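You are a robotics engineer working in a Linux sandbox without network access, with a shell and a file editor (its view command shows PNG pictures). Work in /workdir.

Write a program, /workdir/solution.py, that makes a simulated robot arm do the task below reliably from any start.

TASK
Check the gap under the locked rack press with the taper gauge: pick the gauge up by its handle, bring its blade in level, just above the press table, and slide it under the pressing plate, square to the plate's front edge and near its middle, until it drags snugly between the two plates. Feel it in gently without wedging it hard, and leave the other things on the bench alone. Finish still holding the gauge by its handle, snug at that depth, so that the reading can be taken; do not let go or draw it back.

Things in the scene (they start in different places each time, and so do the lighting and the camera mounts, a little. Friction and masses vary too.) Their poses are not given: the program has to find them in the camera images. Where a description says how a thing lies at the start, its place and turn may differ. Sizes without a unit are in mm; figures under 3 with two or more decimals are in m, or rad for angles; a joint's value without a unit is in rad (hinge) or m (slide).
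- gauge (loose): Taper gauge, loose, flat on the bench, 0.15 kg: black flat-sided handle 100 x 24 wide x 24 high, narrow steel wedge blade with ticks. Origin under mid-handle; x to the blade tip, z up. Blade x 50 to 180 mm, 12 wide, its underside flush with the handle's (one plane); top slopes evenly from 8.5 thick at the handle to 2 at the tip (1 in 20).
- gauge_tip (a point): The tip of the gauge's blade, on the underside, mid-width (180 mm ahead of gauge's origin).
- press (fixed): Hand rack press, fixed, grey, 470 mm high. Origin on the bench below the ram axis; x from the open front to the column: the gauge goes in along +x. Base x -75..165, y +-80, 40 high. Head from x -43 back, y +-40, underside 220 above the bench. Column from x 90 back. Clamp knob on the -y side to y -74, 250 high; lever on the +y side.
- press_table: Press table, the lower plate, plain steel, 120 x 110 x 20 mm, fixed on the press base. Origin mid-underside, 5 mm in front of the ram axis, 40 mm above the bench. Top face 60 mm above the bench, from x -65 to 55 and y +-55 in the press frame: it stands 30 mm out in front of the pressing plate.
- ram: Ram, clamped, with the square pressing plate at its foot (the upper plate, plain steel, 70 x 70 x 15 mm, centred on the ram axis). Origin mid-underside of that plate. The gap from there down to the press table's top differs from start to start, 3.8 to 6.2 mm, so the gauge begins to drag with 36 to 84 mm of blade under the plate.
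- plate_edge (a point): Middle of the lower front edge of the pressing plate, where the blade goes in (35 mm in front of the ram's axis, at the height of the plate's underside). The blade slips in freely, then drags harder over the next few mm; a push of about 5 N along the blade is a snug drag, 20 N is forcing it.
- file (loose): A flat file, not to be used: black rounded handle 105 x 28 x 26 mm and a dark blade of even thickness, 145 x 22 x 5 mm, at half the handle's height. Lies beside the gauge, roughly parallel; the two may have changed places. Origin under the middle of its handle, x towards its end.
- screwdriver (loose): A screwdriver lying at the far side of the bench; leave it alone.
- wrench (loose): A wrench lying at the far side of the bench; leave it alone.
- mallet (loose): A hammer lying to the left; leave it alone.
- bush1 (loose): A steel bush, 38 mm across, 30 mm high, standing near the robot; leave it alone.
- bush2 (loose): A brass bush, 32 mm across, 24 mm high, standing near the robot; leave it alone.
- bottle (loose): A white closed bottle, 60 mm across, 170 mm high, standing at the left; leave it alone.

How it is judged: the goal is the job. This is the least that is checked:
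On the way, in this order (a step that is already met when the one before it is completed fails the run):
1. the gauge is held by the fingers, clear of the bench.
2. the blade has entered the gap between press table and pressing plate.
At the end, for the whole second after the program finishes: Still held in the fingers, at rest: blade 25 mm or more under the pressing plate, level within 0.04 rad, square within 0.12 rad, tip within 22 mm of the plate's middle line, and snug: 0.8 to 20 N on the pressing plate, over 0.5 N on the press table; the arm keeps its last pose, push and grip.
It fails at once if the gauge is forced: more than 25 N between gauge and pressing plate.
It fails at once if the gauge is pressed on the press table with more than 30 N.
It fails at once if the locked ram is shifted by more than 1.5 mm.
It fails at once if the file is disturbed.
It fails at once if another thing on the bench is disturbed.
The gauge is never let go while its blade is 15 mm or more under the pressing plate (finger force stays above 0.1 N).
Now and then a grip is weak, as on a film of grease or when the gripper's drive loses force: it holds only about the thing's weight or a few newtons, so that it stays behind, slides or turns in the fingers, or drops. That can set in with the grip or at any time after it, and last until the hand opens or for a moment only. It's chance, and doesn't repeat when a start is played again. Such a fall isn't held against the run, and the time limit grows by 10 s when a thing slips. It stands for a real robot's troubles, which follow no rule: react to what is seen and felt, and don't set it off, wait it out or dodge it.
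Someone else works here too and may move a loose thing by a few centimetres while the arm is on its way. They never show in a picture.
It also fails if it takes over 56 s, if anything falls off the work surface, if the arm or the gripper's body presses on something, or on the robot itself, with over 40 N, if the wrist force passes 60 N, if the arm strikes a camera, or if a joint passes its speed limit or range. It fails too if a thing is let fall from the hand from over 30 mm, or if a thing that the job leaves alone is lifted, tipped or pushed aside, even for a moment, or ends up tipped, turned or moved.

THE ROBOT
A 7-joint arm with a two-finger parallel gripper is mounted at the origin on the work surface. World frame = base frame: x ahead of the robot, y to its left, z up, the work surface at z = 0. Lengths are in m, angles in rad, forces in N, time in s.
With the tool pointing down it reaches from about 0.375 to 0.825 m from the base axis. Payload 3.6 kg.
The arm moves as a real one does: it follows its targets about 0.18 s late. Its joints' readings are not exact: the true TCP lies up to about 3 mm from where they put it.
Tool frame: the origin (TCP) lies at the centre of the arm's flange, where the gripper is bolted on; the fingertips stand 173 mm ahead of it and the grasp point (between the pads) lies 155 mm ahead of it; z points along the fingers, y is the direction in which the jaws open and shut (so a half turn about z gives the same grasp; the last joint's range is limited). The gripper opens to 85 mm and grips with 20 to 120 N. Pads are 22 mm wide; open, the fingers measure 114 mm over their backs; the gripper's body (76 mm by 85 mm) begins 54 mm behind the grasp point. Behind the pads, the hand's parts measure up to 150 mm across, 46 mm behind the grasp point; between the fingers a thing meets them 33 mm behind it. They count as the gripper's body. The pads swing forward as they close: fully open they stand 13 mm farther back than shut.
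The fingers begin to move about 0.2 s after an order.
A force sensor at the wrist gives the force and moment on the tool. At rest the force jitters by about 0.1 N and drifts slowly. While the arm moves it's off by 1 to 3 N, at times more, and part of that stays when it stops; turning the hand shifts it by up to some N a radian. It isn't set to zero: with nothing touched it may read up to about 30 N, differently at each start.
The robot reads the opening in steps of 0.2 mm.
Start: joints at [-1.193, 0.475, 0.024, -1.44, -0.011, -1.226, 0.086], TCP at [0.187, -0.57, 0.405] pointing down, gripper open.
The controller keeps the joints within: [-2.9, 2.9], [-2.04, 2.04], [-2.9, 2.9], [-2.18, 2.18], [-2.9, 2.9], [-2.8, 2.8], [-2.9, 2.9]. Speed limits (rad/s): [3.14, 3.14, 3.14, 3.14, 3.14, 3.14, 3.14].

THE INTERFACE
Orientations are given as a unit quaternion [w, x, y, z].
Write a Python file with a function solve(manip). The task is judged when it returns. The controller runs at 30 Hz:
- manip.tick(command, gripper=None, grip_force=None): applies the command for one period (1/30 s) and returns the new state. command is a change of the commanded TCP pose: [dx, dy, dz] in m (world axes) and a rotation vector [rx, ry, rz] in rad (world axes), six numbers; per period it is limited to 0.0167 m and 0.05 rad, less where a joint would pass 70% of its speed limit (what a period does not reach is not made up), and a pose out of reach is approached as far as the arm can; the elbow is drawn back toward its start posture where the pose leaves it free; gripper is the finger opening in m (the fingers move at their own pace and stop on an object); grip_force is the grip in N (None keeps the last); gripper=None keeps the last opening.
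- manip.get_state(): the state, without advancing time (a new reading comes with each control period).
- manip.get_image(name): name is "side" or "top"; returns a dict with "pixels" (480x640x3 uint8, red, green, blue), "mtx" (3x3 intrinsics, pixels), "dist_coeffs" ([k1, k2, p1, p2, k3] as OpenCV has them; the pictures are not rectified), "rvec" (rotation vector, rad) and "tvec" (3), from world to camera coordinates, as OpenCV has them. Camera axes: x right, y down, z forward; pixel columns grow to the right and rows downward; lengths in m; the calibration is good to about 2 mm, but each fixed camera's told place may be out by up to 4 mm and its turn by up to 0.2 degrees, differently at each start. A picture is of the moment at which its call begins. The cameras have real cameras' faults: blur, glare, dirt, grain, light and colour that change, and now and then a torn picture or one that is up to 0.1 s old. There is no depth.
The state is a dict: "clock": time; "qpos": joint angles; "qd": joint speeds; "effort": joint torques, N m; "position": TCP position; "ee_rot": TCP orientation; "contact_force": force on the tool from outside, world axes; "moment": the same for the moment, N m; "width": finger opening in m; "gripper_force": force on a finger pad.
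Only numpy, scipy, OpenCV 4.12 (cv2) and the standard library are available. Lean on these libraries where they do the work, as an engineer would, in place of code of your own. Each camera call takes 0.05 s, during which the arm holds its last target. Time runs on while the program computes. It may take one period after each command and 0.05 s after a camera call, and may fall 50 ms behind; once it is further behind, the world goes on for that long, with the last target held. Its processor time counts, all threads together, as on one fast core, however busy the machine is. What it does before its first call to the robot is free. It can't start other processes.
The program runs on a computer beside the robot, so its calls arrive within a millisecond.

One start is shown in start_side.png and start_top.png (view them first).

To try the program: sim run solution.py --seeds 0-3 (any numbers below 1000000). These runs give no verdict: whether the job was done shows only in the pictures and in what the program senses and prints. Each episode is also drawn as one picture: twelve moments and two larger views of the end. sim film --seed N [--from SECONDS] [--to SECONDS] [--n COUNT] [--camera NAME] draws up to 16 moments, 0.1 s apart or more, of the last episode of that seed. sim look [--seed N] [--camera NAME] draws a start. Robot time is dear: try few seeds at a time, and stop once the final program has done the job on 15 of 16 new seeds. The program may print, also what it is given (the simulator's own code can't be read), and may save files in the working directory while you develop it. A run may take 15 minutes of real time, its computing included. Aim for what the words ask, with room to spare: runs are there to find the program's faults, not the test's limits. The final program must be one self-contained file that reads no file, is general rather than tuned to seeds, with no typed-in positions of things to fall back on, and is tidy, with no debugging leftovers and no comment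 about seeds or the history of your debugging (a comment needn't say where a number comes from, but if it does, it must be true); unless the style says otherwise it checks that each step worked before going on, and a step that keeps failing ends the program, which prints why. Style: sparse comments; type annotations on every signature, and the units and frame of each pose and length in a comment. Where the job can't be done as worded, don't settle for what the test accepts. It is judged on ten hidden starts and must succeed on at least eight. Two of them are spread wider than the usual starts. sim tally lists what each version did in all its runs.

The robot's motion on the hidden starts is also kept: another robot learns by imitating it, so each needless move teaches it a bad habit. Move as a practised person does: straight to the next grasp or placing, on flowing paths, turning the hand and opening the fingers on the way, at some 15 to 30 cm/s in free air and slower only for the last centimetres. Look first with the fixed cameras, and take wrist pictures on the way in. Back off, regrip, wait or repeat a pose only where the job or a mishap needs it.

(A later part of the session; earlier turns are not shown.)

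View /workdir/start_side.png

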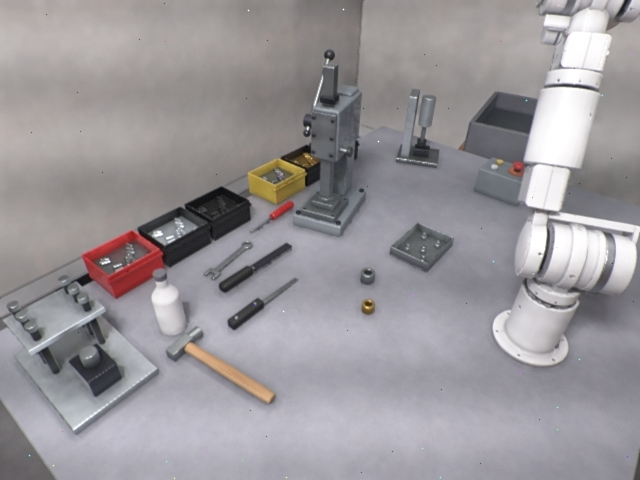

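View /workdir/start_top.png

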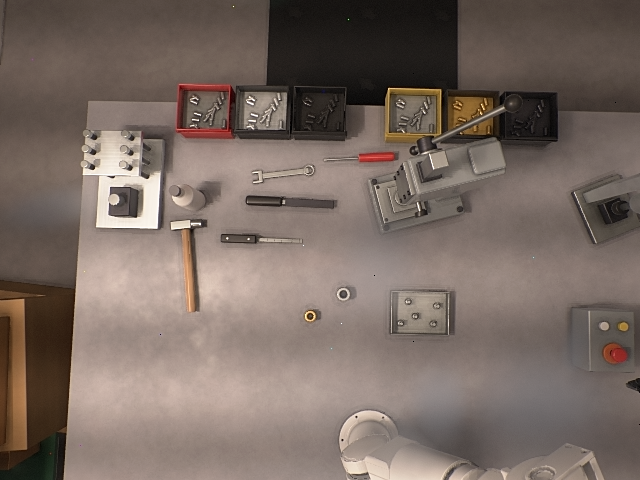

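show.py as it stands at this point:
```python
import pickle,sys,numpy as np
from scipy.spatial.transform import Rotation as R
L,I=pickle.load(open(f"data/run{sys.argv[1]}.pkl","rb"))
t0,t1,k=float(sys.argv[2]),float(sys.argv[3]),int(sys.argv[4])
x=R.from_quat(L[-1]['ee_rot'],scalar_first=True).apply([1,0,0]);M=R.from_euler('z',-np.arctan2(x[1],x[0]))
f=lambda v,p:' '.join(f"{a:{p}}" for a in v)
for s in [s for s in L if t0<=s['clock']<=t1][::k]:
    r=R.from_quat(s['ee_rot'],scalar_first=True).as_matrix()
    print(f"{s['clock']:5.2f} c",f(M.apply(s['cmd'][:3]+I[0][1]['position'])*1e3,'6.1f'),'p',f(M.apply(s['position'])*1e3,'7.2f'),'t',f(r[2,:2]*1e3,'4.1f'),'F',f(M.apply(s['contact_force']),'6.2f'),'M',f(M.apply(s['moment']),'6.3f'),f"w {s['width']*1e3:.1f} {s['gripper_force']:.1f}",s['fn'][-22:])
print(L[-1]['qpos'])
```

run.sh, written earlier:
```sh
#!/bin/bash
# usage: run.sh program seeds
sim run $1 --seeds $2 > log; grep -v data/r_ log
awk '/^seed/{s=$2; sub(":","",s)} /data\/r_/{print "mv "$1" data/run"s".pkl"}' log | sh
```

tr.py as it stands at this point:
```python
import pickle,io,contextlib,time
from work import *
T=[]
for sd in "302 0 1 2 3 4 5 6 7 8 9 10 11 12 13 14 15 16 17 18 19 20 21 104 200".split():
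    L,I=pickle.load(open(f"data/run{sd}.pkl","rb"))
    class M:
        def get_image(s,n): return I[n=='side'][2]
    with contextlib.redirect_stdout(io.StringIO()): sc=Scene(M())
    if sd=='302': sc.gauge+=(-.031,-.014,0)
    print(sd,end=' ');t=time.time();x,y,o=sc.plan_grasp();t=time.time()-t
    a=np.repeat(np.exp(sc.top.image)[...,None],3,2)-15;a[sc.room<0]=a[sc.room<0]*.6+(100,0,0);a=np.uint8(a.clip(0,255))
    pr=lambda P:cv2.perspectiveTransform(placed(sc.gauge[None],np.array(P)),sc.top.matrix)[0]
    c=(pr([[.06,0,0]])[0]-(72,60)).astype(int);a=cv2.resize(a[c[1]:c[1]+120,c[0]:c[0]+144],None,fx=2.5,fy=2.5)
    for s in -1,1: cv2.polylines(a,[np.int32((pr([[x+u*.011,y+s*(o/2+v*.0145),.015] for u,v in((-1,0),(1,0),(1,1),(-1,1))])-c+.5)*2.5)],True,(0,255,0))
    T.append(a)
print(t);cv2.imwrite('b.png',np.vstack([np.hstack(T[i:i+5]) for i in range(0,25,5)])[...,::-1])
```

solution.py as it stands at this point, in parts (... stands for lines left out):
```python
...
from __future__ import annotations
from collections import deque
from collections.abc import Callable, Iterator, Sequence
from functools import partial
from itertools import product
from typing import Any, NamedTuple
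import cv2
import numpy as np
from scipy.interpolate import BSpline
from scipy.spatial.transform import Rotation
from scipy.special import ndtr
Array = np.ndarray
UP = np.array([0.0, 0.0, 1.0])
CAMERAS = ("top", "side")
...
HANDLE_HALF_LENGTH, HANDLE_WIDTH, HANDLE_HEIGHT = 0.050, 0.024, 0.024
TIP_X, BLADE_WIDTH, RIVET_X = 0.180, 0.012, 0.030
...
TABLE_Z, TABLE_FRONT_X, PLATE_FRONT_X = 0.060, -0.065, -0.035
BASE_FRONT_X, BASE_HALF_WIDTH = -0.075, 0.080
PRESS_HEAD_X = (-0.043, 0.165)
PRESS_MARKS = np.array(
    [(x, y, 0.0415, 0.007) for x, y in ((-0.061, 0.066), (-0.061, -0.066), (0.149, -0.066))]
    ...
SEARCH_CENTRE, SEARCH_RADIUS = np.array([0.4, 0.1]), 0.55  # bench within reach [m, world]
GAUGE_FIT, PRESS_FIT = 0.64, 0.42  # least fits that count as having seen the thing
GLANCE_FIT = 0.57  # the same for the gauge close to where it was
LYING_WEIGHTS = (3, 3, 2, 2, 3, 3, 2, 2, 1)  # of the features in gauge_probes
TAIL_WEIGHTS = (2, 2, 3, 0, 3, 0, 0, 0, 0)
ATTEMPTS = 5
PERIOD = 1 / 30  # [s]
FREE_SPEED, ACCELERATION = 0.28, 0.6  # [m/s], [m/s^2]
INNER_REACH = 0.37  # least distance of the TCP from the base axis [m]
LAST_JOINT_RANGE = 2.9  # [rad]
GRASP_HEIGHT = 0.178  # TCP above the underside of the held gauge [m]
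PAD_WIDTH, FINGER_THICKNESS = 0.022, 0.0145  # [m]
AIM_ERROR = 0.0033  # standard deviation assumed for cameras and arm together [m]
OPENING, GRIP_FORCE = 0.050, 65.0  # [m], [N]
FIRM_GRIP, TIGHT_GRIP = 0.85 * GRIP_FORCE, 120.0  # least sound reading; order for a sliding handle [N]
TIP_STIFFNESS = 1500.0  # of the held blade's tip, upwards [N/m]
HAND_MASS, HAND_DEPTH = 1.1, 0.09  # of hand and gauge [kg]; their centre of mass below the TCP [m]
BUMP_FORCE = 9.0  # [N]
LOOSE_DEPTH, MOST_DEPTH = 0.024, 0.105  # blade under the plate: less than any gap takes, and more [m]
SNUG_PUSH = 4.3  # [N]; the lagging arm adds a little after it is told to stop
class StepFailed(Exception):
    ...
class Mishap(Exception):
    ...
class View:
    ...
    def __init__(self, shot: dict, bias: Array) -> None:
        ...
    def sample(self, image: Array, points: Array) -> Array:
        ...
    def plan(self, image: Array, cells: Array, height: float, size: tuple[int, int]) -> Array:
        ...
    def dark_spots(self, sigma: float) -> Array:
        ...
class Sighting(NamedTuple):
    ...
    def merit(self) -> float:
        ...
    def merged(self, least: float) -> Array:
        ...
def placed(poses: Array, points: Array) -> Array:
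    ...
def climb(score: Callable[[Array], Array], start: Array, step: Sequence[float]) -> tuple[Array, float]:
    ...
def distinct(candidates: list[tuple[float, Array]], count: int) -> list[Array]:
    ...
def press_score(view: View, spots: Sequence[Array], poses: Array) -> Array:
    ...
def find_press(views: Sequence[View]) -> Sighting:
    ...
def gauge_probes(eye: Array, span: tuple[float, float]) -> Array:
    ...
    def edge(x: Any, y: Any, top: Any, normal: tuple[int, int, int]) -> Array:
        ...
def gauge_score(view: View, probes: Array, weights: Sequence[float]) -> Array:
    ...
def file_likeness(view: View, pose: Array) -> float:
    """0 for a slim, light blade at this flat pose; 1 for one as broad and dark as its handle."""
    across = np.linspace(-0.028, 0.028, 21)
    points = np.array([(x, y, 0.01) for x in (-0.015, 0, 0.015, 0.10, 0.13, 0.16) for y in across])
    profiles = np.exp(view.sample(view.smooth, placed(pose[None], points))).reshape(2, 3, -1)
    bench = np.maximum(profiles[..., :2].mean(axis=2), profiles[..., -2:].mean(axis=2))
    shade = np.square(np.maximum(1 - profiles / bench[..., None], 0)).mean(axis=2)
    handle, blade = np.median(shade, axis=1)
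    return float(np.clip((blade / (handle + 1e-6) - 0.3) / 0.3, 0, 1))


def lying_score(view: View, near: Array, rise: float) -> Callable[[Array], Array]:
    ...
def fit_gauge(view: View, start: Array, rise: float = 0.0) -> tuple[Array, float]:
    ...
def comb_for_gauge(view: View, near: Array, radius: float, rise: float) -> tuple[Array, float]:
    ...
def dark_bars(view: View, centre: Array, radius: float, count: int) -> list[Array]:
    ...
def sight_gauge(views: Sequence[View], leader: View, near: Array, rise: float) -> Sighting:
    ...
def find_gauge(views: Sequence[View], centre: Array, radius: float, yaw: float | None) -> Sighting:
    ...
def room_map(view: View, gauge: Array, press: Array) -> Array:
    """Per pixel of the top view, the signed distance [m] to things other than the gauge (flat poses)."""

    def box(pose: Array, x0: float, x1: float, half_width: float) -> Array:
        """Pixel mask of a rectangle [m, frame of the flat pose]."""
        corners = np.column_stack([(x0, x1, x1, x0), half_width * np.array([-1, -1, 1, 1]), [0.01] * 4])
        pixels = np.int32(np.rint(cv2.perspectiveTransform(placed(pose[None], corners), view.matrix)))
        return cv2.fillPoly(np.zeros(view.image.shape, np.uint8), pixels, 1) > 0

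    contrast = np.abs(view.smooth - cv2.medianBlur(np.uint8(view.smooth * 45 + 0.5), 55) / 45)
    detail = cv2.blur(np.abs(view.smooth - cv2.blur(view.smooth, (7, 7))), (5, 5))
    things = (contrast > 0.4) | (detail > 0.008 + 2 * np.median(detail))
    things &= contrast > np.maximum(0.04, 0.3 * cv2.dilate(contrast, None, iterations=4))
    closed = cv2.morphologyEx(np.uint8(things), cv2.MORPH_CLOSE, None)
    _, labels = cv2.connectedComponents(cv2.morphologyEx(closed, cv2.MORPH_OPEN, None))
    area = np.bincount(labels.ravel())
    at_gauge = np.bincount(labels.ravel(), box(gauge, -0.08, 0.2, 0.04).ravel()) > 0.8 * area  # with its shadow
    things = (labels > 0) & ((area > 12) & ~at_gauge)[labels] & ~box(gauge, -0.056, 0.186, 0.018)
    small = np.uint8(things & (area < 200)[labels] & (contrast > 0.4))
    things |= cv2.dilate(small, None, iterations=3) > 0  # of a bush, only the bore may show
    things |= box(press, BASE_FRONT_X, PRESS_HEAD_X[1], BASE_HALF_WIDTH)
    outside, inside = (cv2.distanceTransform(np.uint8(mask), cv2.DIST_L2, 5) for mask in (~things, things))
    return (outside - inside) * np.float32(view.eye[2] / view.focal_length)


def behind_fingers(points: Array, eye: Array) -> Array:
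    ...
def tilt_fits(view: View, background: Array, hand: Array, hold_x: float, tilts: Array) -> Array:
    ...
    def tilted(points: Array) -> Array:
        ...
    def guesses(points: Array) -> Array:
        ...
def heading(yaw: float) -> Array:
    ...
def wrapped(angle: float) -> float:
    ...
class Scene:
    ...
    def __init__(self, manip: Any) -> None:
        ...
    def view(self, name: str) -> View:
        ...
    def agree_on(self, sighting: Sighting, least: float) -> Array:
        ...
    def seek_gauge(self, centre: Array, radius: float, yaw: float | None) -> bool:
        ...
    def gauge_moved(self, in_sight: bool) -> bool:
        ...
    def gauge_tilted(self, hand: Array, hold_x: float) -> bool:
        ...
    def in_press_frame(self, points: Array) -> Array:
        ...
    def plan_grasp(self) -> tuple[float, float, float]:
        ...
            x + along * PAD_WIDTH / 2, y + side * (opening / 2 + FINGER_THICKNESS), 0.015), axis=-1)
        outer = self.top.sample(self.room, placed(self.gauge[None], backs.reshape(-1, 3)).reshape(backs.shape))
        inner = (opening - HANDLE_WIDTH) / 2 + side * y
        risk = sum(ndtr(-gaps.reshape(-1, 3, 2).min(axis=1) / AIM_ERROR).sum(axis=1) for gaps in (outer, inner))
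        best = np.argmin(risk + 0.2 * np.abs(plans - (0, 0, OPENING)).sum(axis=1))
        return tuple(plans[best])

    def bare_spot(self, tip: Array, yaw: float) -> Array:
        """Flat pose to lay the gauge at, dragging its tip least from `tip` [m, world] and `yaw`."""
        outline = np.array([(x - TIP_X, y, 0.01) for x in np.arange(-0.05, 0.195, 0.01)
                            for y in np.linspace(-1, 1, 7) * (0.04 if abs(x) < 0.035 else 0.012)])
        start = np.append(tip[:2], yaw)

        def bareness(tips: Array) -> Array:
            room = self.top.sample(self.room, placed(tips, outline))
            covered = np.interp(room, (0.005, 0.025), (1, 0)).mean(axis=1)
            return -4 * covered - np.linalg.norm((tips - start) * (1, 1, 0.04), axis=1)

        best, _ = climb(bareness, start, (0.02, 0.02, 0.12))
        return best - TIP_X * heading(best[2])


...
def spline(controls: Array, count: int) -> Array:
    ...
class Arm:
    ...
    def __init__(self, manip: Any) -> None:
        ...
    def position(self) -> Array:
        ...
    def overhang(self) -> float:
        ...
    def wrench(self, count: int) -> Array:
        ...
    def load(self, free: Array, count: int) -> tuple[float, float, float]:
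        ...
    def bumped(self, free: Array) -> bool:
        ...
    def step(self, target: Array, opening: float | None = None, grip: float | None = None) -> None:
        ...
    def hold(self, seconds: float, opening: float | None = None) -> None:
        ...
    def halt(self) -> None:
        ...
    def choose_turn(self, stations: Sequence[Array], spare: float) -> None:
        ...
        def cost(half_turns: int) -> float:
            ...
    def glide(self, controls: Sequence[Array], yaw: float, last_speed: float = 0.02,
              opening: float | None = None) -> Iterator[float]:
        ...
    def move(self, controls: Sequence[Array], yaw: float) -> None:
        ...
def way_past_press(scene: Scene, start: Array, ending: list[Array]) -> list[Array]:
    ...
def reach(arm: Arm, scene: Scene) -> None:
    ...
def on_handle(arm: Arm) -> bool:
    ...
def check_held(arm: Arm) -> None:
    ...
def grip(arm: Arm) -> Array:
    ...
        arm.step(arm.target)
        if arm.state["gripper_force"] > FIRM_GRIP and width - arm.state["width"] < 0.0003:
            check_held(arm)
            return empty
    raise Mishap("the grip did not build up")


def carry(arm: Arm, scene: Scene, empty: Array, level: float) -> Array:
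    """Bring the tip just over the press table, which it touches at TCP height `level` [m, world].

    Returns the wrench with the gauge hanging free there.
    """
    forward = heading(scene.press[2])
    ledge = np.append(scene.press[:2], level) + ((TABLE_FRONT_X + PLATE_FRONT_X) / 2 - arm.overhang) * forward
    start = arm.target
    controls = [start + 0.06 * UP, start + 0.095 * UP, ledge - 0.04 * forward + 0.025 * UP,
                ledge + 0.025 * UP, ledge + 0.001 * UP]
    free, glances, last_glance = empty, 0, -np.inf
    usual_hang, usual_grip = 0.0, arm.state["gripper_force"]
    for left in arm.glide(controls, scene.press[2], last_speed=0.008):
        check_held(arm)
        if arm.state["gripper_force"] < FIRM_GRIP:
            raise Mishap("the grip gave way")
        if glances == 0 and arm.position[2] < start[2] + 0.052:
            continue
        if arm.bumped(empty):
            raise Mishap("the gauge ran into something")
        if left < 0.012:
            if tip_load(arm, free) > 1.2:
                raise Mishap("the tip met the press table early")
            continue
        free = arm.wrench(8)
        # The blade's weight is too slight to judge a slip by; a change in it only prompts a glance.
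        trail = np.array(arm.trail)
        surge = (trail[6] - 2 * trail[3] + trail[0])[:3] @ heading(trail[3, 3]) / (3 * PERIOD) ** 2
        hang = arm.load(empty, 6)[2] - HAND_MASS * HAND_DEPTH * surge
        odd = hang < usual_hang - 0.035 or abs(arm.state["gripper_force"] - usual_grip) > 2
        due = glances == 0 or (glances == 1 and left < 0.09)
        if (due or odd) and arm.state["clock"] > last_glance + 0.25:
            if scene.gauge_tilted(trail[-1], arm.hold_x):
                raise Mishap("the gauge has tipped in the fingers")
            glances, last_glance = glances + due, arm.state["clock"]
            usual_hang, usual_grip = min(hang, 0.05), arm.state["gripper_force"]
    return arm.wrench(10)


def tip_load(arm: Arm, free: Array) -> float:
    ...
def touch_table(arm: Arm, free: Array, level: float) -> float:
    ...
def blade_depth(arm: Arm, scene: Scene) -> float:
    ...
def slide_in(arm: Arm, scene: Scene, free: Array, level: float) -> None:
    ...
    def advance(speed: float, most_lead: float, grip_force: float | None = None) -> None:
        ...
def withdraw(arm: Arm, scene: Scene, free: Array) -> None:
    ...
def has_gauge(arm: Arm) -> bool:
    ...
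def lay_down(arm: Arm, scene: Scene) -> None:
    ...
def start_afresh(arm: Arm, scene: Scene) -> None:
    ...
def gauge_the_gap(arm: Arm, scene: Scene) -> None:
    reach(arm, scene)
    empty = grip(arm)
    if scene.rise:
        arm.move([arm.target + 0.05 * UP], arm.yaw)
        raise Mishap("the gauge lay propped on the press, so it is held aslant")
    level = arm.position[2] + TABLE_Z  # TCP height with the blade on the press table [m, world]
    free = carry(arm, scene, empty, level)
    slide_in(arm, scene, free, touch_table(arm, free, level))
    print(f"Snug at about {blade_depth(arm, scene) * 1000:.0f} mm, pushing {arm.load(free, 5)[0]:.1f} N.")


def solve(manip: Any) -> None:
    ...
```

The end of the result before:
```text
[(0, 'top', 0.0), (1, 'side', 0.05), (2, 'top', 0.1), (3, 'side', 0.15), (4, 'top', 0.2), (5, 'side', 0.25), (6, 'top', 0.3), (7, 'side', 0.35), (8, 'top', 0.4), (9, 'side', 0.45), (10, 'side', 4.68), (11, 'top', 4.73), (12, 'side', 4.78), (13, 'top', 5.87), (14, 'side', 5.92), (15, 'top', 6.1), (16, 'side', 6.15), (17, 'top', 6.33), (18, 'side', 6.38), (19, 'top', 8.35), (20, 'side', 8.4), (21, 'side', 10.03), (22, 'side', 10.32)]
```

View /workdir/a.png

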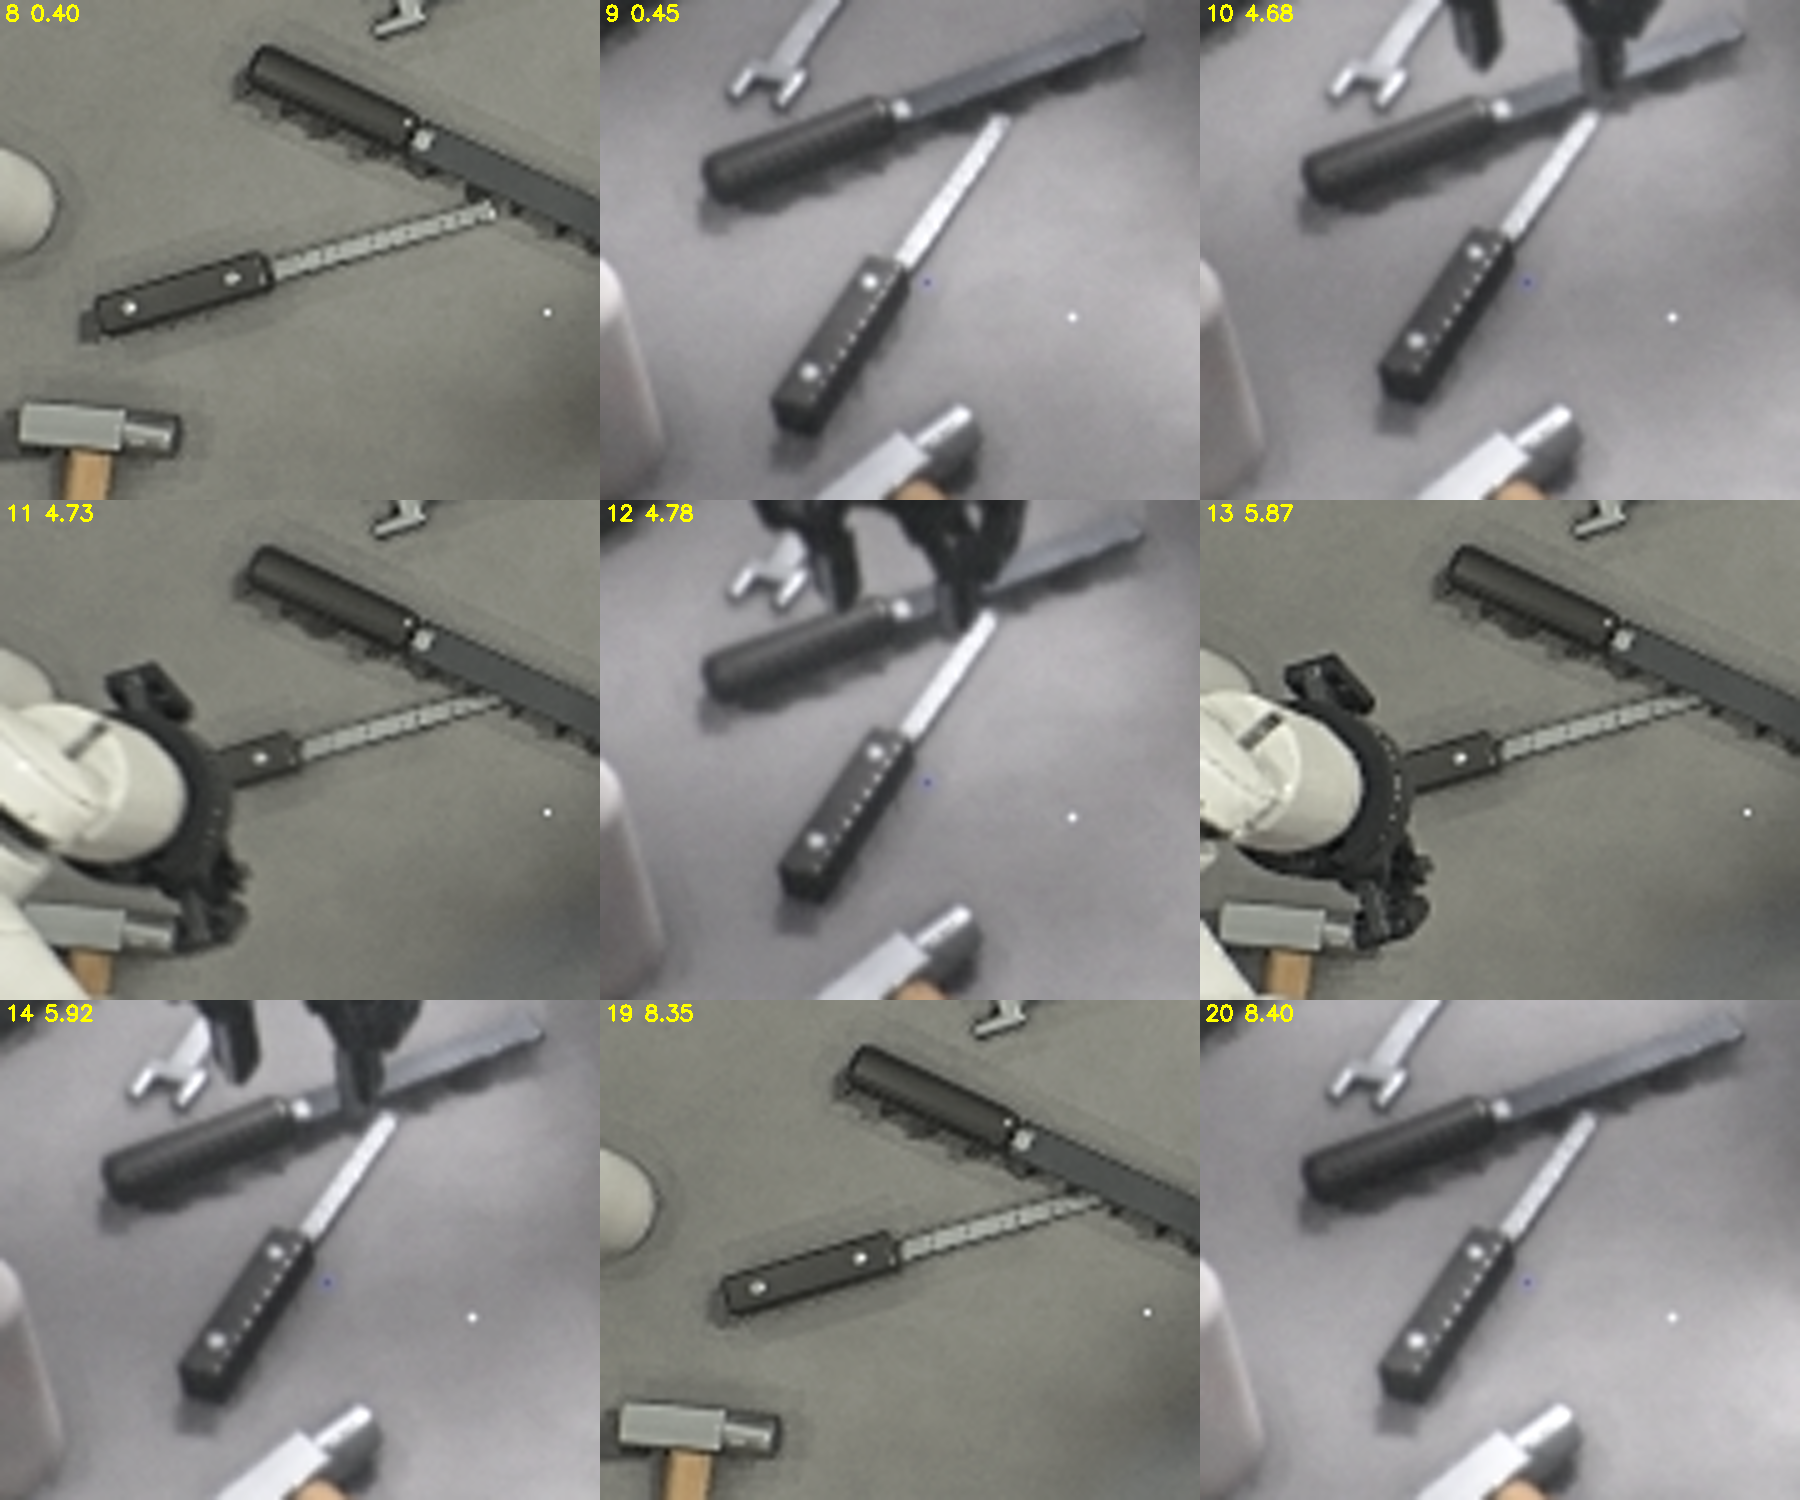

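```bash
cd /workdir && ls data | sed 's/[0-9]\+/N/' | sort | uniq -c; ls *.py; python3 - <<'E'
import pickle,glob
f=[x for x in glob.glob('data/*') if 'run' not in x][:3]
print(f)
for x in f:
    try:
        d=pickle.load(open(x,'rb'));print(type(d),len(d),d.keys() if isinstance(d,dict) else [type(a) for a in d])
    except Exception as e: print(e)
E
```

```text
     27 runN.pkl
      3 runNa.pkl
      2 runNb.pkl
      1 runNt.pkl
     14 sN.pkl
ba.py
dev.py
exp.py
gl.py
grab.py
k.py
logtail.py
mont.py
motion.py
reg.py
shots.py
show.py
solution.py
tg.py
tr.py
tt.py
tv.py
vision.py
work.py
z.py
['data/s5.pkl', 'data/s6.pkl', 'data/s7.pkl']
<class 'tuple'> 2 [<class 'dict'>, <class 'dict'>]
<class 'tuple'> 2 [<class 'dict'>, <class 'dict'>]
<class 'tuple'> 2 [<class 'dict'>, <class 'dict'>]
```

```bash
cd /workdir && cat > tf.py <<'E'
import pickle,io,contextlib,glob,re
import work
from work import *
def ratios(view,pose,xs=(0.075,0.09,0.10,0.115,0.13,0.16)):
    across = np.linspace(-0.028, 0.028, 21)
    points = np.array([(x, y, 0.01) for x in (-0.015, 0, 0.015,*xs) for y in across])
    p = np.exp(view.sample(view.smooth, placed(pose[None], points))).reshape(-1,21)
    bench = np.maximum(p[..., :2].mean(axis=1), p[..., -2:].mean(axis=1))
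    sh = np.square(np.maximum(1 - p / bench[..., None], 0)).mean(axis=1)
    return sh[3:]/np.median(sh[:3])
np.set_printoptions(precision=2,suppress=True,linewidth=200)
for f in sorted(glob.glob("data/run*.pkl")):
    if not re.search(r'run\d+\.pkl',f): continue
    L,I=pickle.load(open(f,"rb"))
    if '401' in f: I=I[19:]
    V=[View(I[k][2],np.zeros(3)) for k in (0,1)]
    g=find_gauge(V,SEARCH_CENTRE,SEARCH_RADIUS,-1.57)
    for v,gp in zip(V,g.poses):
        C=[]
        for bar in dark_bars(v,gp[:2],.25,8):
            for fl in 0,np.pi:
                st=bar-(0,0,fl);p,raw=climb(lying_score(v,st,0),st,(.003,.003,.04))
                if np.hypot(*(p-gp)[:2])>.04: C.append((raw,p))
        F=[c for c in C if np.sin(c[1][2])<-.7]
        raw,p=max(F,key=lambda c:c[0])
        print(f[8:-4].rjust(4),'G',ratios(v,gp),'%.2f'%fit_gauge(v,gp)[1],'other raw %.2f'%raw,ratios(v,p),'best other %.2f'%max(r*(1-.5*file_likeness(v,q)) for r,q in C))
E
python3 tf.py
```

```text
   0 G [0.07 0.05 0.04 0.02 0.02 0.02] 0.87 other raw 0.41 [0.26 0.28 0.26 0.48 0.82 2.02] best other 0.42
   0 G [0.1  0.14 0.11 0.12 0.11 0.09] 0.90 other raw 0.55 [0.78 0.73 0.75 0.71 0.77 0.76] best other 0.45
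   1 G [0.07 0.09 0.11 0.06 0.04 0.01] 0.94 other raw 0.54 [0.48 0.6  0.57 0.46 0.41 0.59] best other 0.48
   1 G [0.39 0.41 0.45 0.39 0.3  0.26] 0.85 other raw 0.50 [0.73 0.73 0.74 0.79 0.74 0.79] best other 0.43
  10 G [0.12 0.13 0.07 0.03 0.03 0.02] 0.87 other raw 0.52 [0.89 0.83 0.86 0.88 0.92 0.87] best other 0.43
  10 G [0.19 0.21 0.18 0.16 0.17 0.19] 0.92 other raw 0.53 [0.84 0.74 0.67 0.62 0.86 1.1 ] best other 0.42
 104 G [0.06 0.04 0.04 0.02 0.02 0.02] 0.90 other raw 0.48 [0.38 0.44 0.45 0.41 0.44 0.55] best other 0.40
 104 G [0. 0. 0. 0. 0. 0.] 0.70 other raw 0.53 [0.39 0.45 0.49 0.51 0.57 0.62] best other 0.38
  11 G [0.07 0.05 0.04 0.07 0.09 0.04] 0.88 other raw 0.51 [1.08 1.11 1.05 1.17 1.08 1.08] best other 0.45
  11 G [0.18 0.2  0.19 0.17 0.13 0.06] 0.80 other raw 0.51 [0.67 0.62 0.59 0.61 0.62 0.68] best other 0.39
  12 G [0.11 0.07 0.08 0.08 0.07 0.16] 0.93 other raw 0.51 [0.75 0.77 0.73 0.73 0.71 0.78] best other 0.51
  12 G [0.02 0.02 0.04 0.07 0.13 0.28] 0.89 other raw 0.62 [0.71 0.71 0.76 0.67 0.72 0.74] best other 0.40
  13 G [0.1  0.09 0.14 0.05 0.05 0.04] 0.90 other raw 0.49 [0.83 0.89 1.01 1.   0.91 0.97] best other 0.40
  13 G [0.06 0.05 0.04 0.05 0.05 0.02] 0.82 other raw 0.58 [0.9  0.8  0.86 0.87 0.81 0.76] best other 0.44
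  14 G [0.19 0.12 0.1  0.12 0.15 0.11] 0.93 other raw 0.55 [0.62 0.7  0.68 0.7  0.65 0.7 ] best other 0.43
  14 G [0.13 0.07 0.08 0.05 0.06 0.04] 0.84 other raw 0.59 [0.52 0.49 0.45 0.53 0.44 1.17] best other 0.45
  15 G [0.07 0.06 0.06 0.07 0.02 0.01] 0.93 other raw 0.53 [0.41 0.37 0.45 0.42 0.44 0.53] best other 0.43
  15 G [0.04 0.02 0.02 0.02 0.02 0.  ] 0.87 other raw 0.58 [0.45 0.46 0.41 0.45 0.46 0.44] best other 0.45
  16 G [0.09 0.07 0.06 0.08 0.05 0.01] 0.75 other raw 0.54 [0.03 0.02 0.   0.03 0.   0.  ] best other 0.56
  16 G [0.1  0.1  0.13 0.1  0.06 0.04] 0.71 other raw 0.51 [0.89 0.9  0.86 0.77 0.86 0.7 ] best other 0.41
  17 G [0.11 0.1  0.09 0.06 0.05 0.02] 0.79 other raw 0.51 [0.5  0.58 0.67 0.7  0.65 0.73] best other 0.43
  17 G [0.21 0.23 0.23 0.18 0.12 0.14] 0.93 other raw 0.55 [0.87 0.88 0.81 0.85 0.9  0.94] best other 0.46
  18 G [0.04 0.03 0.06 0.19 0.05 0.01] 0.93 other raw 0.57 [0.69 0.65 0.66 0.71 0.63 0.6 ] best other 0.48
  18 G [0.11 0.09 0.1  0.14 0.15 0.15] 0.88 other raw 0.48 [0.95 0.93 0.99 1.05 1.13 1.17] best other 0.39
  19 G [0.25 0.2  0.19 0.13 0.12 0.15] 0.88 other raw 0.49 [0.58 0.59 0.6  0.53 0.63 0.56] best other 0.49
  19 G [0.11 0.07 0.06 0.08 0.09 0.09] 0.85 other raw 0.61 [0.87 0.88 0.8  0.81 0.97 0.89] best other 0.43
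   2 G [0.08 0.09 0.06 0.09 0.08 0.08] 0.84 other raw 0.54 [0.71 0.81 0.84 0.78 0.78 0.91] best other 0.43
   2 G [0.08 0.08 0.09 0.11 0.07 0.06] 0.84 other raw 0.52 [0.88 0.85 0.86 0.95 0.93 0.97] best other 0.42
  20 G [0.2  0.2  0.14 0.11 0.12 0.08] 0.90 other raw 0.50 [0.67 0.69 0.59 0.5  0.48 0.57] best other 0.47
  20 G [0.05 0.02 0.01 0.01 0.02 0.04] 0.85 other raw 0.60 [1.18 0.99 0.98 0.95 0.82 0.99] best other 0.45
 200 G [0.06 0.06 0.06 0.04 0.04 0.03] 0.84 other raw 0.53 [0.57 0.56 0.64 0.62 0.61 0.59] best other 0.43
 200 G [0.05 0.04 0.04 0.04 0.04 0.05] 0.88 other raw 0.60 [0.74 0.56 0.67 0.65 0.56 0.55] best other 0.34
  21 G [0.17 0.06 0.11 0.11 0.03 0.14] 0.94 other raw 0.54 [0.26 0.32 0.3  0.35 0.36 0.52] best other 0.48
  21 G [0.13 0.21 0.18 0.18 0.28 0.3 ] 0.93 other raw 0.60 [1.36 1.41 1.53 1.38 1.44 1.3 ] best other 0.47
  22 G [0.12 0.09 0.09 0.04 0.03 0.03] 0.89 other raw 0.59 [0.48 0.51 0.51 0.95 0.56 0.52] best other 0.51
  22 G [0.1  0.07 0.1  0.11 0.09 0.09] 0.92 other raw 0.53 [0.79 0.73 0.71 0.72 0.75 0.78] best other 0.45
   3 G [0.2  0.05 0.08 0.1  0.04 0.05] 0.89 other raw 0.51 [0.66 0.72 0.69 0.72 0.72 0.71] best other 0.44
   3 G [0.18 0.16 0.16 0.11 0.1  0.35] 0.91 other raw 0.52 [0.89 0.81 0.78 0.75 0.74 0.61] best other 0.42
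 302 G [0.07 0.06 0.06 0.06 0.03 0.02] 0.91 other raw 0.51 [0.72 0.85 0.86 0.72 0.73 0.64] best other 0.46
 302 G [0.15 0.14 0.14 0.13 0.11 0.09] 0.91 other raw 0.61 [1.03 0.94 1.09 0.94 0.99 0.96] best other 0.47
   4 G [0.1  0.13 0.12 0.1  0.07 0.02] 0.93 other raw 0.55 [0.71 0.72 0.79 0.76 0.96 0.83] best other 0.48
   4 G [0.16 0.21 0.18 0.16 0.14 0.14] 0.92 other raw 0.55 [1.   1.   1.06 0.99 0.95 0.91] best other 0.41
 401 G [0.09 0.09 0.08 0.08 0.39 0.79] 0.73 other raw 0.51 [0.51 0.74 0.49 0.54 0.51 0.51] best other 0.43
 401 G [0.05 0.04 0.07 0.42 0.98 0.79] 0.43 other raw 0.58 [1.5  1.57 0.89 1.16 0.93 0.91] best other 0.47
   5 G [0.09 0.09 0.11 0.05 0.06 0.03] 0.86 other raw 0.45 [0.93 0.84 0.91 0.32 0.07 0.03] best other 0.45
   5 G [0.23 0.17 0.15 0.12 0.12 0.1 ] 0.95 other raw 0.35 [0.22 0.27 0.27 0.25 0.27 0.21] best other 0.36
   6 G [0.17 0.08 0.06 0.04 0.05 0.03] 0.94 other raw 0.56 [1.18 1.05 1.   0.69 0.49 0.23] best other 0.46
   6 G [0.21 0.19 0.2  0.23 0.19 0.22] 0.92 other raw 0.57 [1.07 1.07 1.03 1.01 1.02 1.15] best other 0.45
   7 G [0.09 0.11 0.2  0.07 0.07 0.04] 0.94 other raw 0.57 [0.83 0.85 0.81 0.83 0.94 0.85] best other 0.51
   7 G [0.14 0.1  0.06 0.06 0.05 0.04] 0.89 other raw 0.53 [0.95 0.93 0.83 0.79 0.83 0.68] best other 0.44
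   8 G [0.14 0.15 0.13 0.1  0.05 0.06] 0.88 other raw 0.49 [0.81 0.84 0.84 0.83 0.82 0.9 ] best other 0.41
   8 G [0.07 0.09 0.08 0.04 0.02 0.01] 0.86 other raw 0.60 [0.81 0.89 0.87 0.78 0.77 0.73] best other 0.45
   9 G [0.09 0.06 0.06 0.06 0.04 0.01] 0.85 other raw 0.57 [1.4  1.39 1.16 1.52 1.43 1.36] best other 0.50
   9 G [0.09 0.09 0.1  0.1  0.07 0.05] 0.91 other raw 0.55 [0.98 0.94 0.98 0.89 0.85 0.88] best other 0.43
```

```bash
cd /workdir && python3 - <<'E'
s=open('work.py').read()
def rep(a,b):
    global s
    assert s.count(a)==1,a
    s=s.replace(a,b)
rep("(-0.015, 0, 0.015, 0.10, 0.13, 0.16)","(-0.015, 0, 0.015, 0.075, 0.09, 0.105)")
rep("""    _, labels = cv2.connectedComponents(cv2.morphologyEx(closed""","""    closed[box(gauge, -0.056, 0.07, 0.018) | box(gauge, 0.07, 0.185, 0.011)] = 0
    _, labels = cv2.connectedComponents(cv2.morphologyEx(closed""")
rep("""    at_gauge = np.bincount(labels.ravel(), box(gauge, -0.08, 0.2, 0.04).ravel()) > 0.8 * area  # with its shadow
    things = (labels > 0) & ((area > 12) & ~at_gauge)[labels] & ~box(gauge, -0.056, 0.186, 0.018)
""","""    shadow = np.bincount(labels.ravel(), box(gauge, -0.08, 0.2, 0.04).ravel()) > 0.8 * area  # of the gauge
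    things = (labels > 0) & ((area > 12) & ~shadow)[labels]
""")
rep("""    def bare_spot(self""","""    def way_out(self) -> Array:
        \"\"\"Least level shift [m, world] that gets the gauge's blade out from under a neighbour.\"\"\"
        shifts = np.array(list(product(np.linspace(-0.07, 0, 15), np.linspace(-0.025, 0.025, 11), [0])))
        shifts = Rotation.from_euler("z", self.gauge[2]).apply(shifts)
        blade = [(x, s * BLADE_WIDTH / 2, 0.01) for x in np.linspace(0.08, TIP_X, 11) for s in (-1, 1)]
        held = [(x, s * y, 0.01) for x, y in ((-0.05, 0.012), (-0.02, 0.026), (0.02, 0.026)) for s in (-1, 1)]
        at_blade, at_hand = (self.top.sample(self.room, placed(self.gauge + shifts, np.array(p))).min(axis=1)
                             for p in (blade, held))
        length = np.linalg.norm(shifts, axis=1)
        print("blade room", round(at_blade[length.argmin()] * 1e3))  #DBG
        if at_blade[length.argmin()] > 0.006:
            return np.zeros(3)
        return shifts[np.argmin(length + 10 * np.maximum(0.01 - np.array([at_blade, at_hand]), 0).sum(axis=0))]

    def bare_spot(self""")
rep("""    level = arm.position[2] + TABLE_Z  # TCP height with the blade on the press table [m, world]
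""","""    level = arm.position[2] + TABLE_Z  # TCP height with the blade on the press table [m, world]
    free_blade(arm, scene)
""")
rep("""def carry(arm""","""def free_blade(arm: Arm, scene: Scene) -> None:
    \"\"\"If lifting the blade would catch a neighbour, first draw it clear along the bench.\"\"\"
    shift = scene.way_out()
    if shift.any():
        print("shift", (shift * 1e3).round())  #DBG
        arm.move([arm.target + shift + 0.0015 * UP], arm.yaw)
        arm.pick_up, scene.gauge = arm.pick_up + shift, scene.gauge + shift


def carry(arm""")
open('work.py','w').write(s)
t=open('tr.py').read()
t=t.replace('104 200','401 401').replace("    print(sd,end","    if sd=='401' and len(T)==24: sc.gauge=np.array([0.571,0.382,-1.287])\n    print(sd,end").replace("t=time.time()-t","t=time.time()-t;print((sc.way_out()*1e3).round())")
open('tr.py','w').write(t)
E
python3 tr.py | paste - - -
```

View /workdir/b.png

```text
302 grasp [20.  6. 47.] room 5	blade room 56	[0. 0. 0.]
0 grasp [ 0.  0. 50.] room 94	blade room 51	[0. 0. 0.]
1 grasp [ 0.  0. 50.] room 57	blade room 49	[0. 0. 0.]
2 grasp [ 0.  0. 50.] room 52	blade room 44	[0. 0. 0.]
3 grasp [ 0.  0. 50.] room 45	blade room 13	[0. 0. 0.]
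4 grasp [ 0.  0. 50.] room 25	blade room 53	[0. 0. 0.]
5 grasp [ 0.  0. 50.] room 74	blade room 70	[0. 0. 0.]
6 grasp [ 0.  0. 50.] room 41	blade room 91	[0. 0. 0.]
7 grasp [ 0.  0. 50.] room 49	blade room 48	[0. 0. 0.]
8 grasp [ 0.  0. 50.] room 35	blade room 83	[0. 0. 0.]
9 grasp [ 0.  0. 50.] room 26	blade room 38	[0. 0. 0.]
10 grasp [ 0.  0. 50.] room 88	blade room 13	[0. 0. 0.]
11 grasp [-15.   4.  50.] room 8	blade room 77	[0. 0. 0.]
12 grasp [ 0.  0. 50.] room 82	blade room 40	[0. 0. 0.]
13 grasp [ 0.  0. 50.] room 77	blade room 83	[0. 0. 0.]
14 grasp [ 0.  0. 50.] room 19	blade room 72	[0. 0. 0.]
15 grasp [ 0.  0. 50.] room 74	blade room 39	[0. 0. 0.]
16 grasp [ 0.  0. 50.] room 41	blade room 51	[0. 0. 0.]
17 grasp [ 0.  0. 50.] room 16	blade room 53	[0. 0. 0.]
18 grasp [ 0.  0. 50.] room 49	blade room 44	[0. 0. 0.]
19 grasp [ 0.  0. 50.] room 39	blade room 16	[0. 0. 0.]
20 grasp [ 0.  0. 50.] room 54	blade room 54	[0. 0. 0.]
21 grasp [ 0.  0. 50.] room 16	blade room 17	[0. 0. 0.]
401 grasp [ 0.  0. 50.] room 27	blade room 6	[0. 0. 0.]
401 grasp [ 0.  0. 50.] room 42	blade room -13	[-17.  21.   0.]
0.0009114742279052734
```

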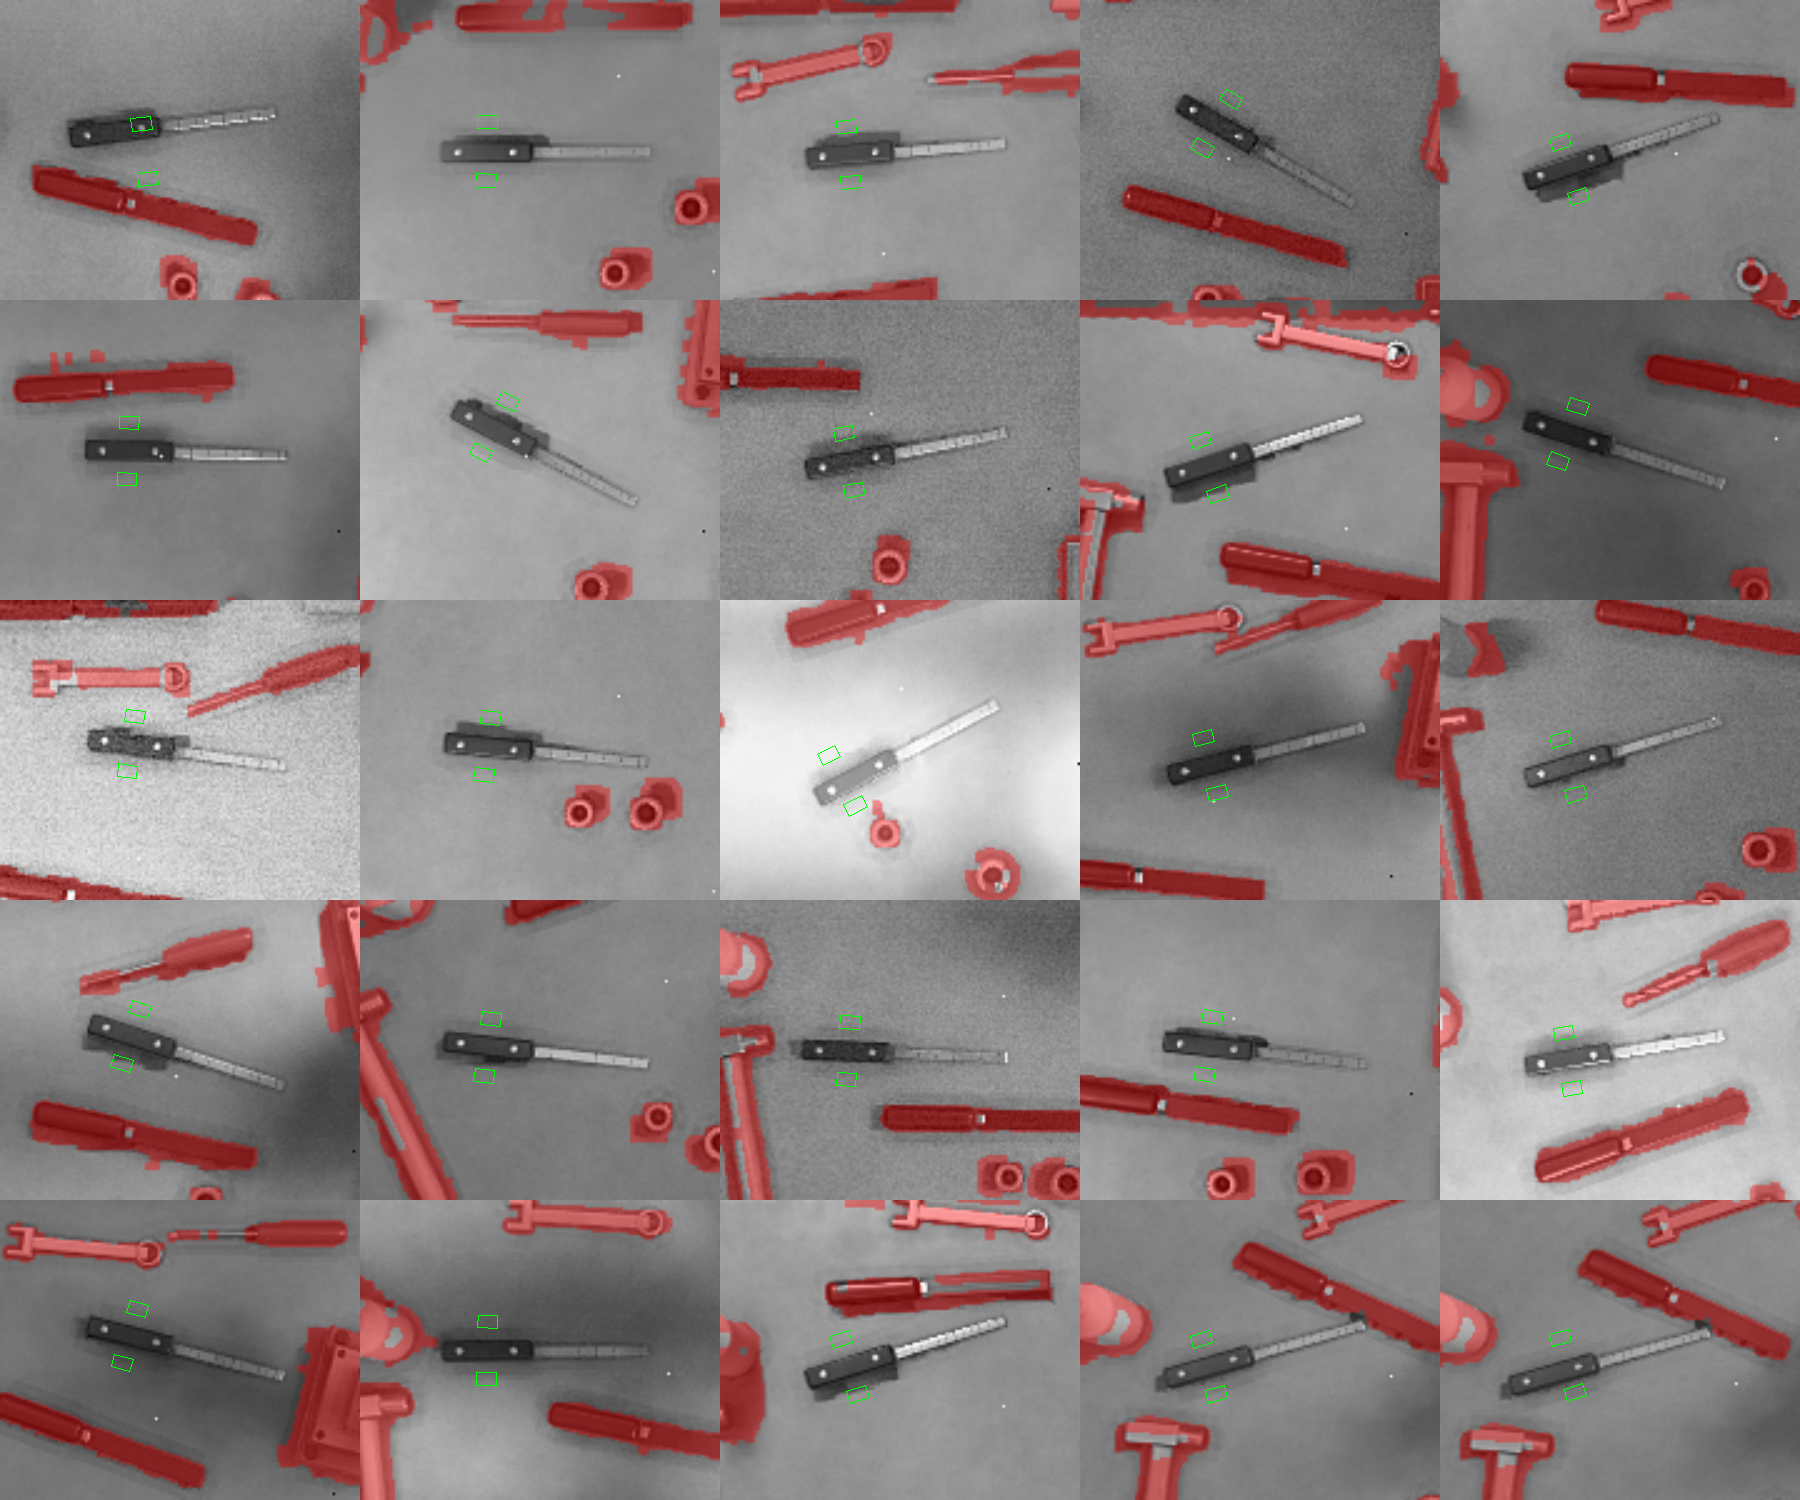

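```bash
cd /workdir && sed -i 's/if at_blade\[length.argmin()\] > 0.006:/if at_blade[length.argmin()] > 0.008:/' work.py && cat work.py logtail.py > dev.py; ./run.sh dev.py 401; sim tally | tail -1; python3 show.py 401 6.3 8.4 2
```

```text
seed 401: ran (17.38 s, 0.27 s of it while the program computed)
  peaks (forces smoothed over 0.04 s; joint_speed as a share of its limit): {'wrist_N': 5.71, 'joint_speed': 0.24}; upsets: ['gauge was moved 19 mm at 4.6 s']
  printed:
    press [0.54 0.4 ] [ 0.598 -0.061 -1.384]
    press [0.53 0.39] [ 0.598 -0.061 -1.384]
    press [0.54 0.39] [ 0.597 -0.062 -1.396]
    press [0.53 0.4 ] [ 0.598 -0.061 -1.384]
    seek [ 0.56   0.398 -1.284] [0.86 0.9 ]
    grasp [ 0.  0. 50.] room 27
    room 0.192 0.375
    glance side [ 12. -16.   8.] 0.86
    grasp [ 0.  0. 50.] room 43
    glance side [-1.  0.  8.] 0.45
    blade room -13
    shift [-17.  21.   0.]
      t 7.63 due True hang 0.030 tilt -0.08
      t 8.28 due True hang 0.024 tilt -0.06
      t 8.80 due False hang -0.012 tilt -0.06
    touch -0.05
    Snug at about 81 mm, pushing 5.5 N.
    lift 0.38
seed 401 drawn, picture: /workdir/pics/film_82_401.png
1 run
version 28, dev.py: 1 runs, on seeds 401; peak wrist force 6 N, highest fall 0 mm, largest shift of a thing to be left alone 0 mm
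 6.30 c -268.7  632.7  177.9 p -271.29  630.28  178.72 t -1.6  5.9 F   5.63   3.50   2.24 M  0.010  0.014 -0.020 w 50.0 0.0 gauge_the_gap/grip
 6.37 c -268.7  632.7  177.9 p -270.53  630.23  178.09 t -1.1  6.6 F   5.13   3.48   2.13 M  0.008 -0.001 -0.028 w 41.7 0.0 gauge_the_gap/grip
 6.43 c -268.7  632.7  177.9 p -269.64  630.21  177.62 t -0.5  7.3 F   5.15   3.50   2.21 M  0.011 -0.000 -0.029 w 31.7 0.0 gauge_the_gap/grip
 6.50 c -268.7  632.7  177.9 p -269.22  630.64  178.00 t -0.8  6.8 F   4.65   2.63   1.20 M -0.079  0.097 -0.025 w 22.6 67.1 gauge_the_gap/grip
 6.57 c -269.3  632.4  178.0 p -269.16  630.82  177.94 t -1.0  6.0 F   4.67   3.47   3.39 M -0.008  0.045 -0.027 w 22.6 66.7 /free_blade/move/glide
 6.63 c -272.2  630.8  178.2 p -269.17  630.88  177.96 t -1.0  6.2 F   4.70   2.90   3.14 M -0.056  0.064  0.046 w 22.6 66.8 /free_blade/move/glide
 6.70 c -277.5  628.0  178.5 p -269.30  630.85  177.97 t -0.6  6.0 F   5.47   3.60   2.05 M  0.078 -0.064  0.003 w 22.6 66.7 /free_blade/move/glide
 6.77 c -283.2  625.0  178.8 p -269.36  630.69  177.99 t -0.9  5.9 F   5.26   3.43   0.51 M  0.044 -0.013  0.003 w 22.6 66.5 /free_blade/move/glide
 6.83 c -287.7  622.6  179.1 p -269.42  630.20  178.07 t  1.5  5.5 F   5.24   3.68   0.10 M  0.061  0.011 -0.014 w 22.6 66.4 /free_blade/move/glide
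 6.90 c -291.4  620.6  179.4 p -273.25  627.53  178.20 t  4.7  9.1 F   5.98   3.70   0.51 M  0.098 -0.073 -0.025 w 22.6 66.4 /free_blade/move/glide
 6.97 c -292.5  620.1  179.4 p -281.15  624.20  178.09 t  0.9  9.1 F   5.71   3.44   0.82 M  0.054 -0.014 -0.019 w 22.6 66.4 p/free_blade/move/hold
 7.03 c -292.5  620.1  179.4 p -288.89  620.77  178.02 t -1.4  8.6 F   5.09   3.63   1.54 M  0.066 -0.093 -0.023 w 22.6 66.5 p/free_blade/move/hold
 7.10 c -292.5  620.1  181.4 p -295.58  617.49  178.12 t -2.0  8.5 F   3.61   2.94   0.77 M -0.039  0.050 -0.025 w 22.6 66.4 ge_the_gap/carry/glide
 7.17 c -292.5  620.1  186.1 p -297.14  616.98  178.29 t -3.2  7.2 F   4.26   2.73   0.54 M -0.030  0.053 -0.050 w 22.6 66.5 ge_the_gap/carry/glide
 7.23 c -292.5  620.1  193.4 p -295.89  617.89  179.02 t -2.7  5.4 F   4.55   4.34  -0.55 M  0.113  0.093 -0.009 w 22.6 66.4 ge_the_gap/carry/glide
 7.30 c -292.4  620.0  203.4 p -294.51  618.12  182.31 t -1.4  7.4 F   5.21   3.62  -1.01 M  0.001  0.025 -0.030 w 22.6 66.4 ge_the_gap/carry/glide
 7.37 c -292.0  620.0  216.1 p -293.40  618.70  188.89 t -1.1  7.2 F   5.17   3.24  -0.12 M  0.018  0.042 -0.025 w 22.6 66.4 ge_the_gap/carry/glide
 7.43 c -290.9  619.7  229.9 p -292.34  619.26  198.23 t -1.1  6.5 F   4.85   2.89  -0.19 M  0.022  0.045 -0.024 w 22.6 66.4 ge_the_gap/carry/glide
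 7.50 c -288.3  619.1  242.1 p -291.26  619.67  209.84 t -1.3  5.5 F   4.77   3.56   0.29 M  0.022  0.027 -0.016 w 22.6 66.4 ge_the_gap/carry/glide
 7.57 c -283.2  617.9  251.9 p -290.02  619.69  222.54 t -1.6  4.2 F   4.88   3.69   0.63 M  0.026  0.048 -0.025 w 22.6 66.4 ge_the_gap/carry/glide
 7.63 c -275.6  616.2  258.4 p -288.38  618.90  234.71 t -1.9  3.2 F   5.13   3.02   0.56 M  0.035  0.050 -0.014 w 22.6 66.4 ge_the_gap/carry/glide
 7.75 c -264.5  613.7  262.7 p -284.63  616.55  252.02 t -2.6  0.8 F   5.11   3.57   1.29 M -0.000  0.013 -0.030 w 22.6 66.4 ge_the_gap/carry/glide
 7.82 c -250.3  610.4  265.4 p -280.12  615.49  257.58 t -4.9 -1.6 F   4.04   3.37  -0.02 M  0.040  0.149 -0.008 w 22.6 66.4 ge_the_gap/carry/glide
 7.88 c -233.3  606.5  266.9 p -270.61  613.31  261.18 t -3.4  1.2 F   4.34   3.42   0.48 M  0.036  0.127 -0.006 w 22.6 66.4 ge_the_gap/carry/glide
 7.95 c -215.1  602.4  267.6 p -257.66  610.53  263.93 t -1.8  3.9 F   3.69   3.46   0.53 M  0.018  0.080 -0.026 w 22.6 66.4 ge_the_gap/carry/glide
 8.02 c -196.9  598.4  267.6 p -242.42  607.59  266.13 t -1.4  4.1 F   4.53   3.20   1.41 M  0.021  0.058 -0.021 w 22.6 66.4 ge_the_gap/carry/glide
 8.08 c -178.7  594.5  267.2 p -225.68  604.24  267.55 t -1.2  4.1 F   4.86   2.62   0.26 M  0.012  0.066 -0.023 w 22.6 66.4 ge_the_gap/carry/glide
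 8.15 c -161.5  590.9  266.6 p -208.10  600.63  268.23 t -1.1  4.1 F   4.80   3.16   0.27 M  0.016  0.039 -0.026 w 22.6 66.4 ge_the_gap/carry/glide
 8.22 c -145.6  587.7  265.9 p -190.32  596.96  268.36 t -1.0  4.1 F   5.83   2.93  -0.22 M  0.007  0.022 -0.034 w 22.6 66.4 ge_the_gap/carry/glide
 8.28 c -131.1  584.9  265.2 p -172.86  593.43  268.12 t -0.9  4.1 F   5.07   3.78   0.19 M  0.011  0.027 -0.022 w 22.6 66.5 ge_the_gap/carry/glide
 8.40 c -117.8  582.5  264.6 p -143.75  588.43  267.36 t  0.0  6.9 F   5.02   3.52   0.38 M -0.003  0.015 -0.020 w 22.6 66.5 ge_the_gap/carry/glide
[ 0.21198125  0.61721286 -0.01344443 -1.68927844  0.01338611 -0.8395977
  1.57670755]
```

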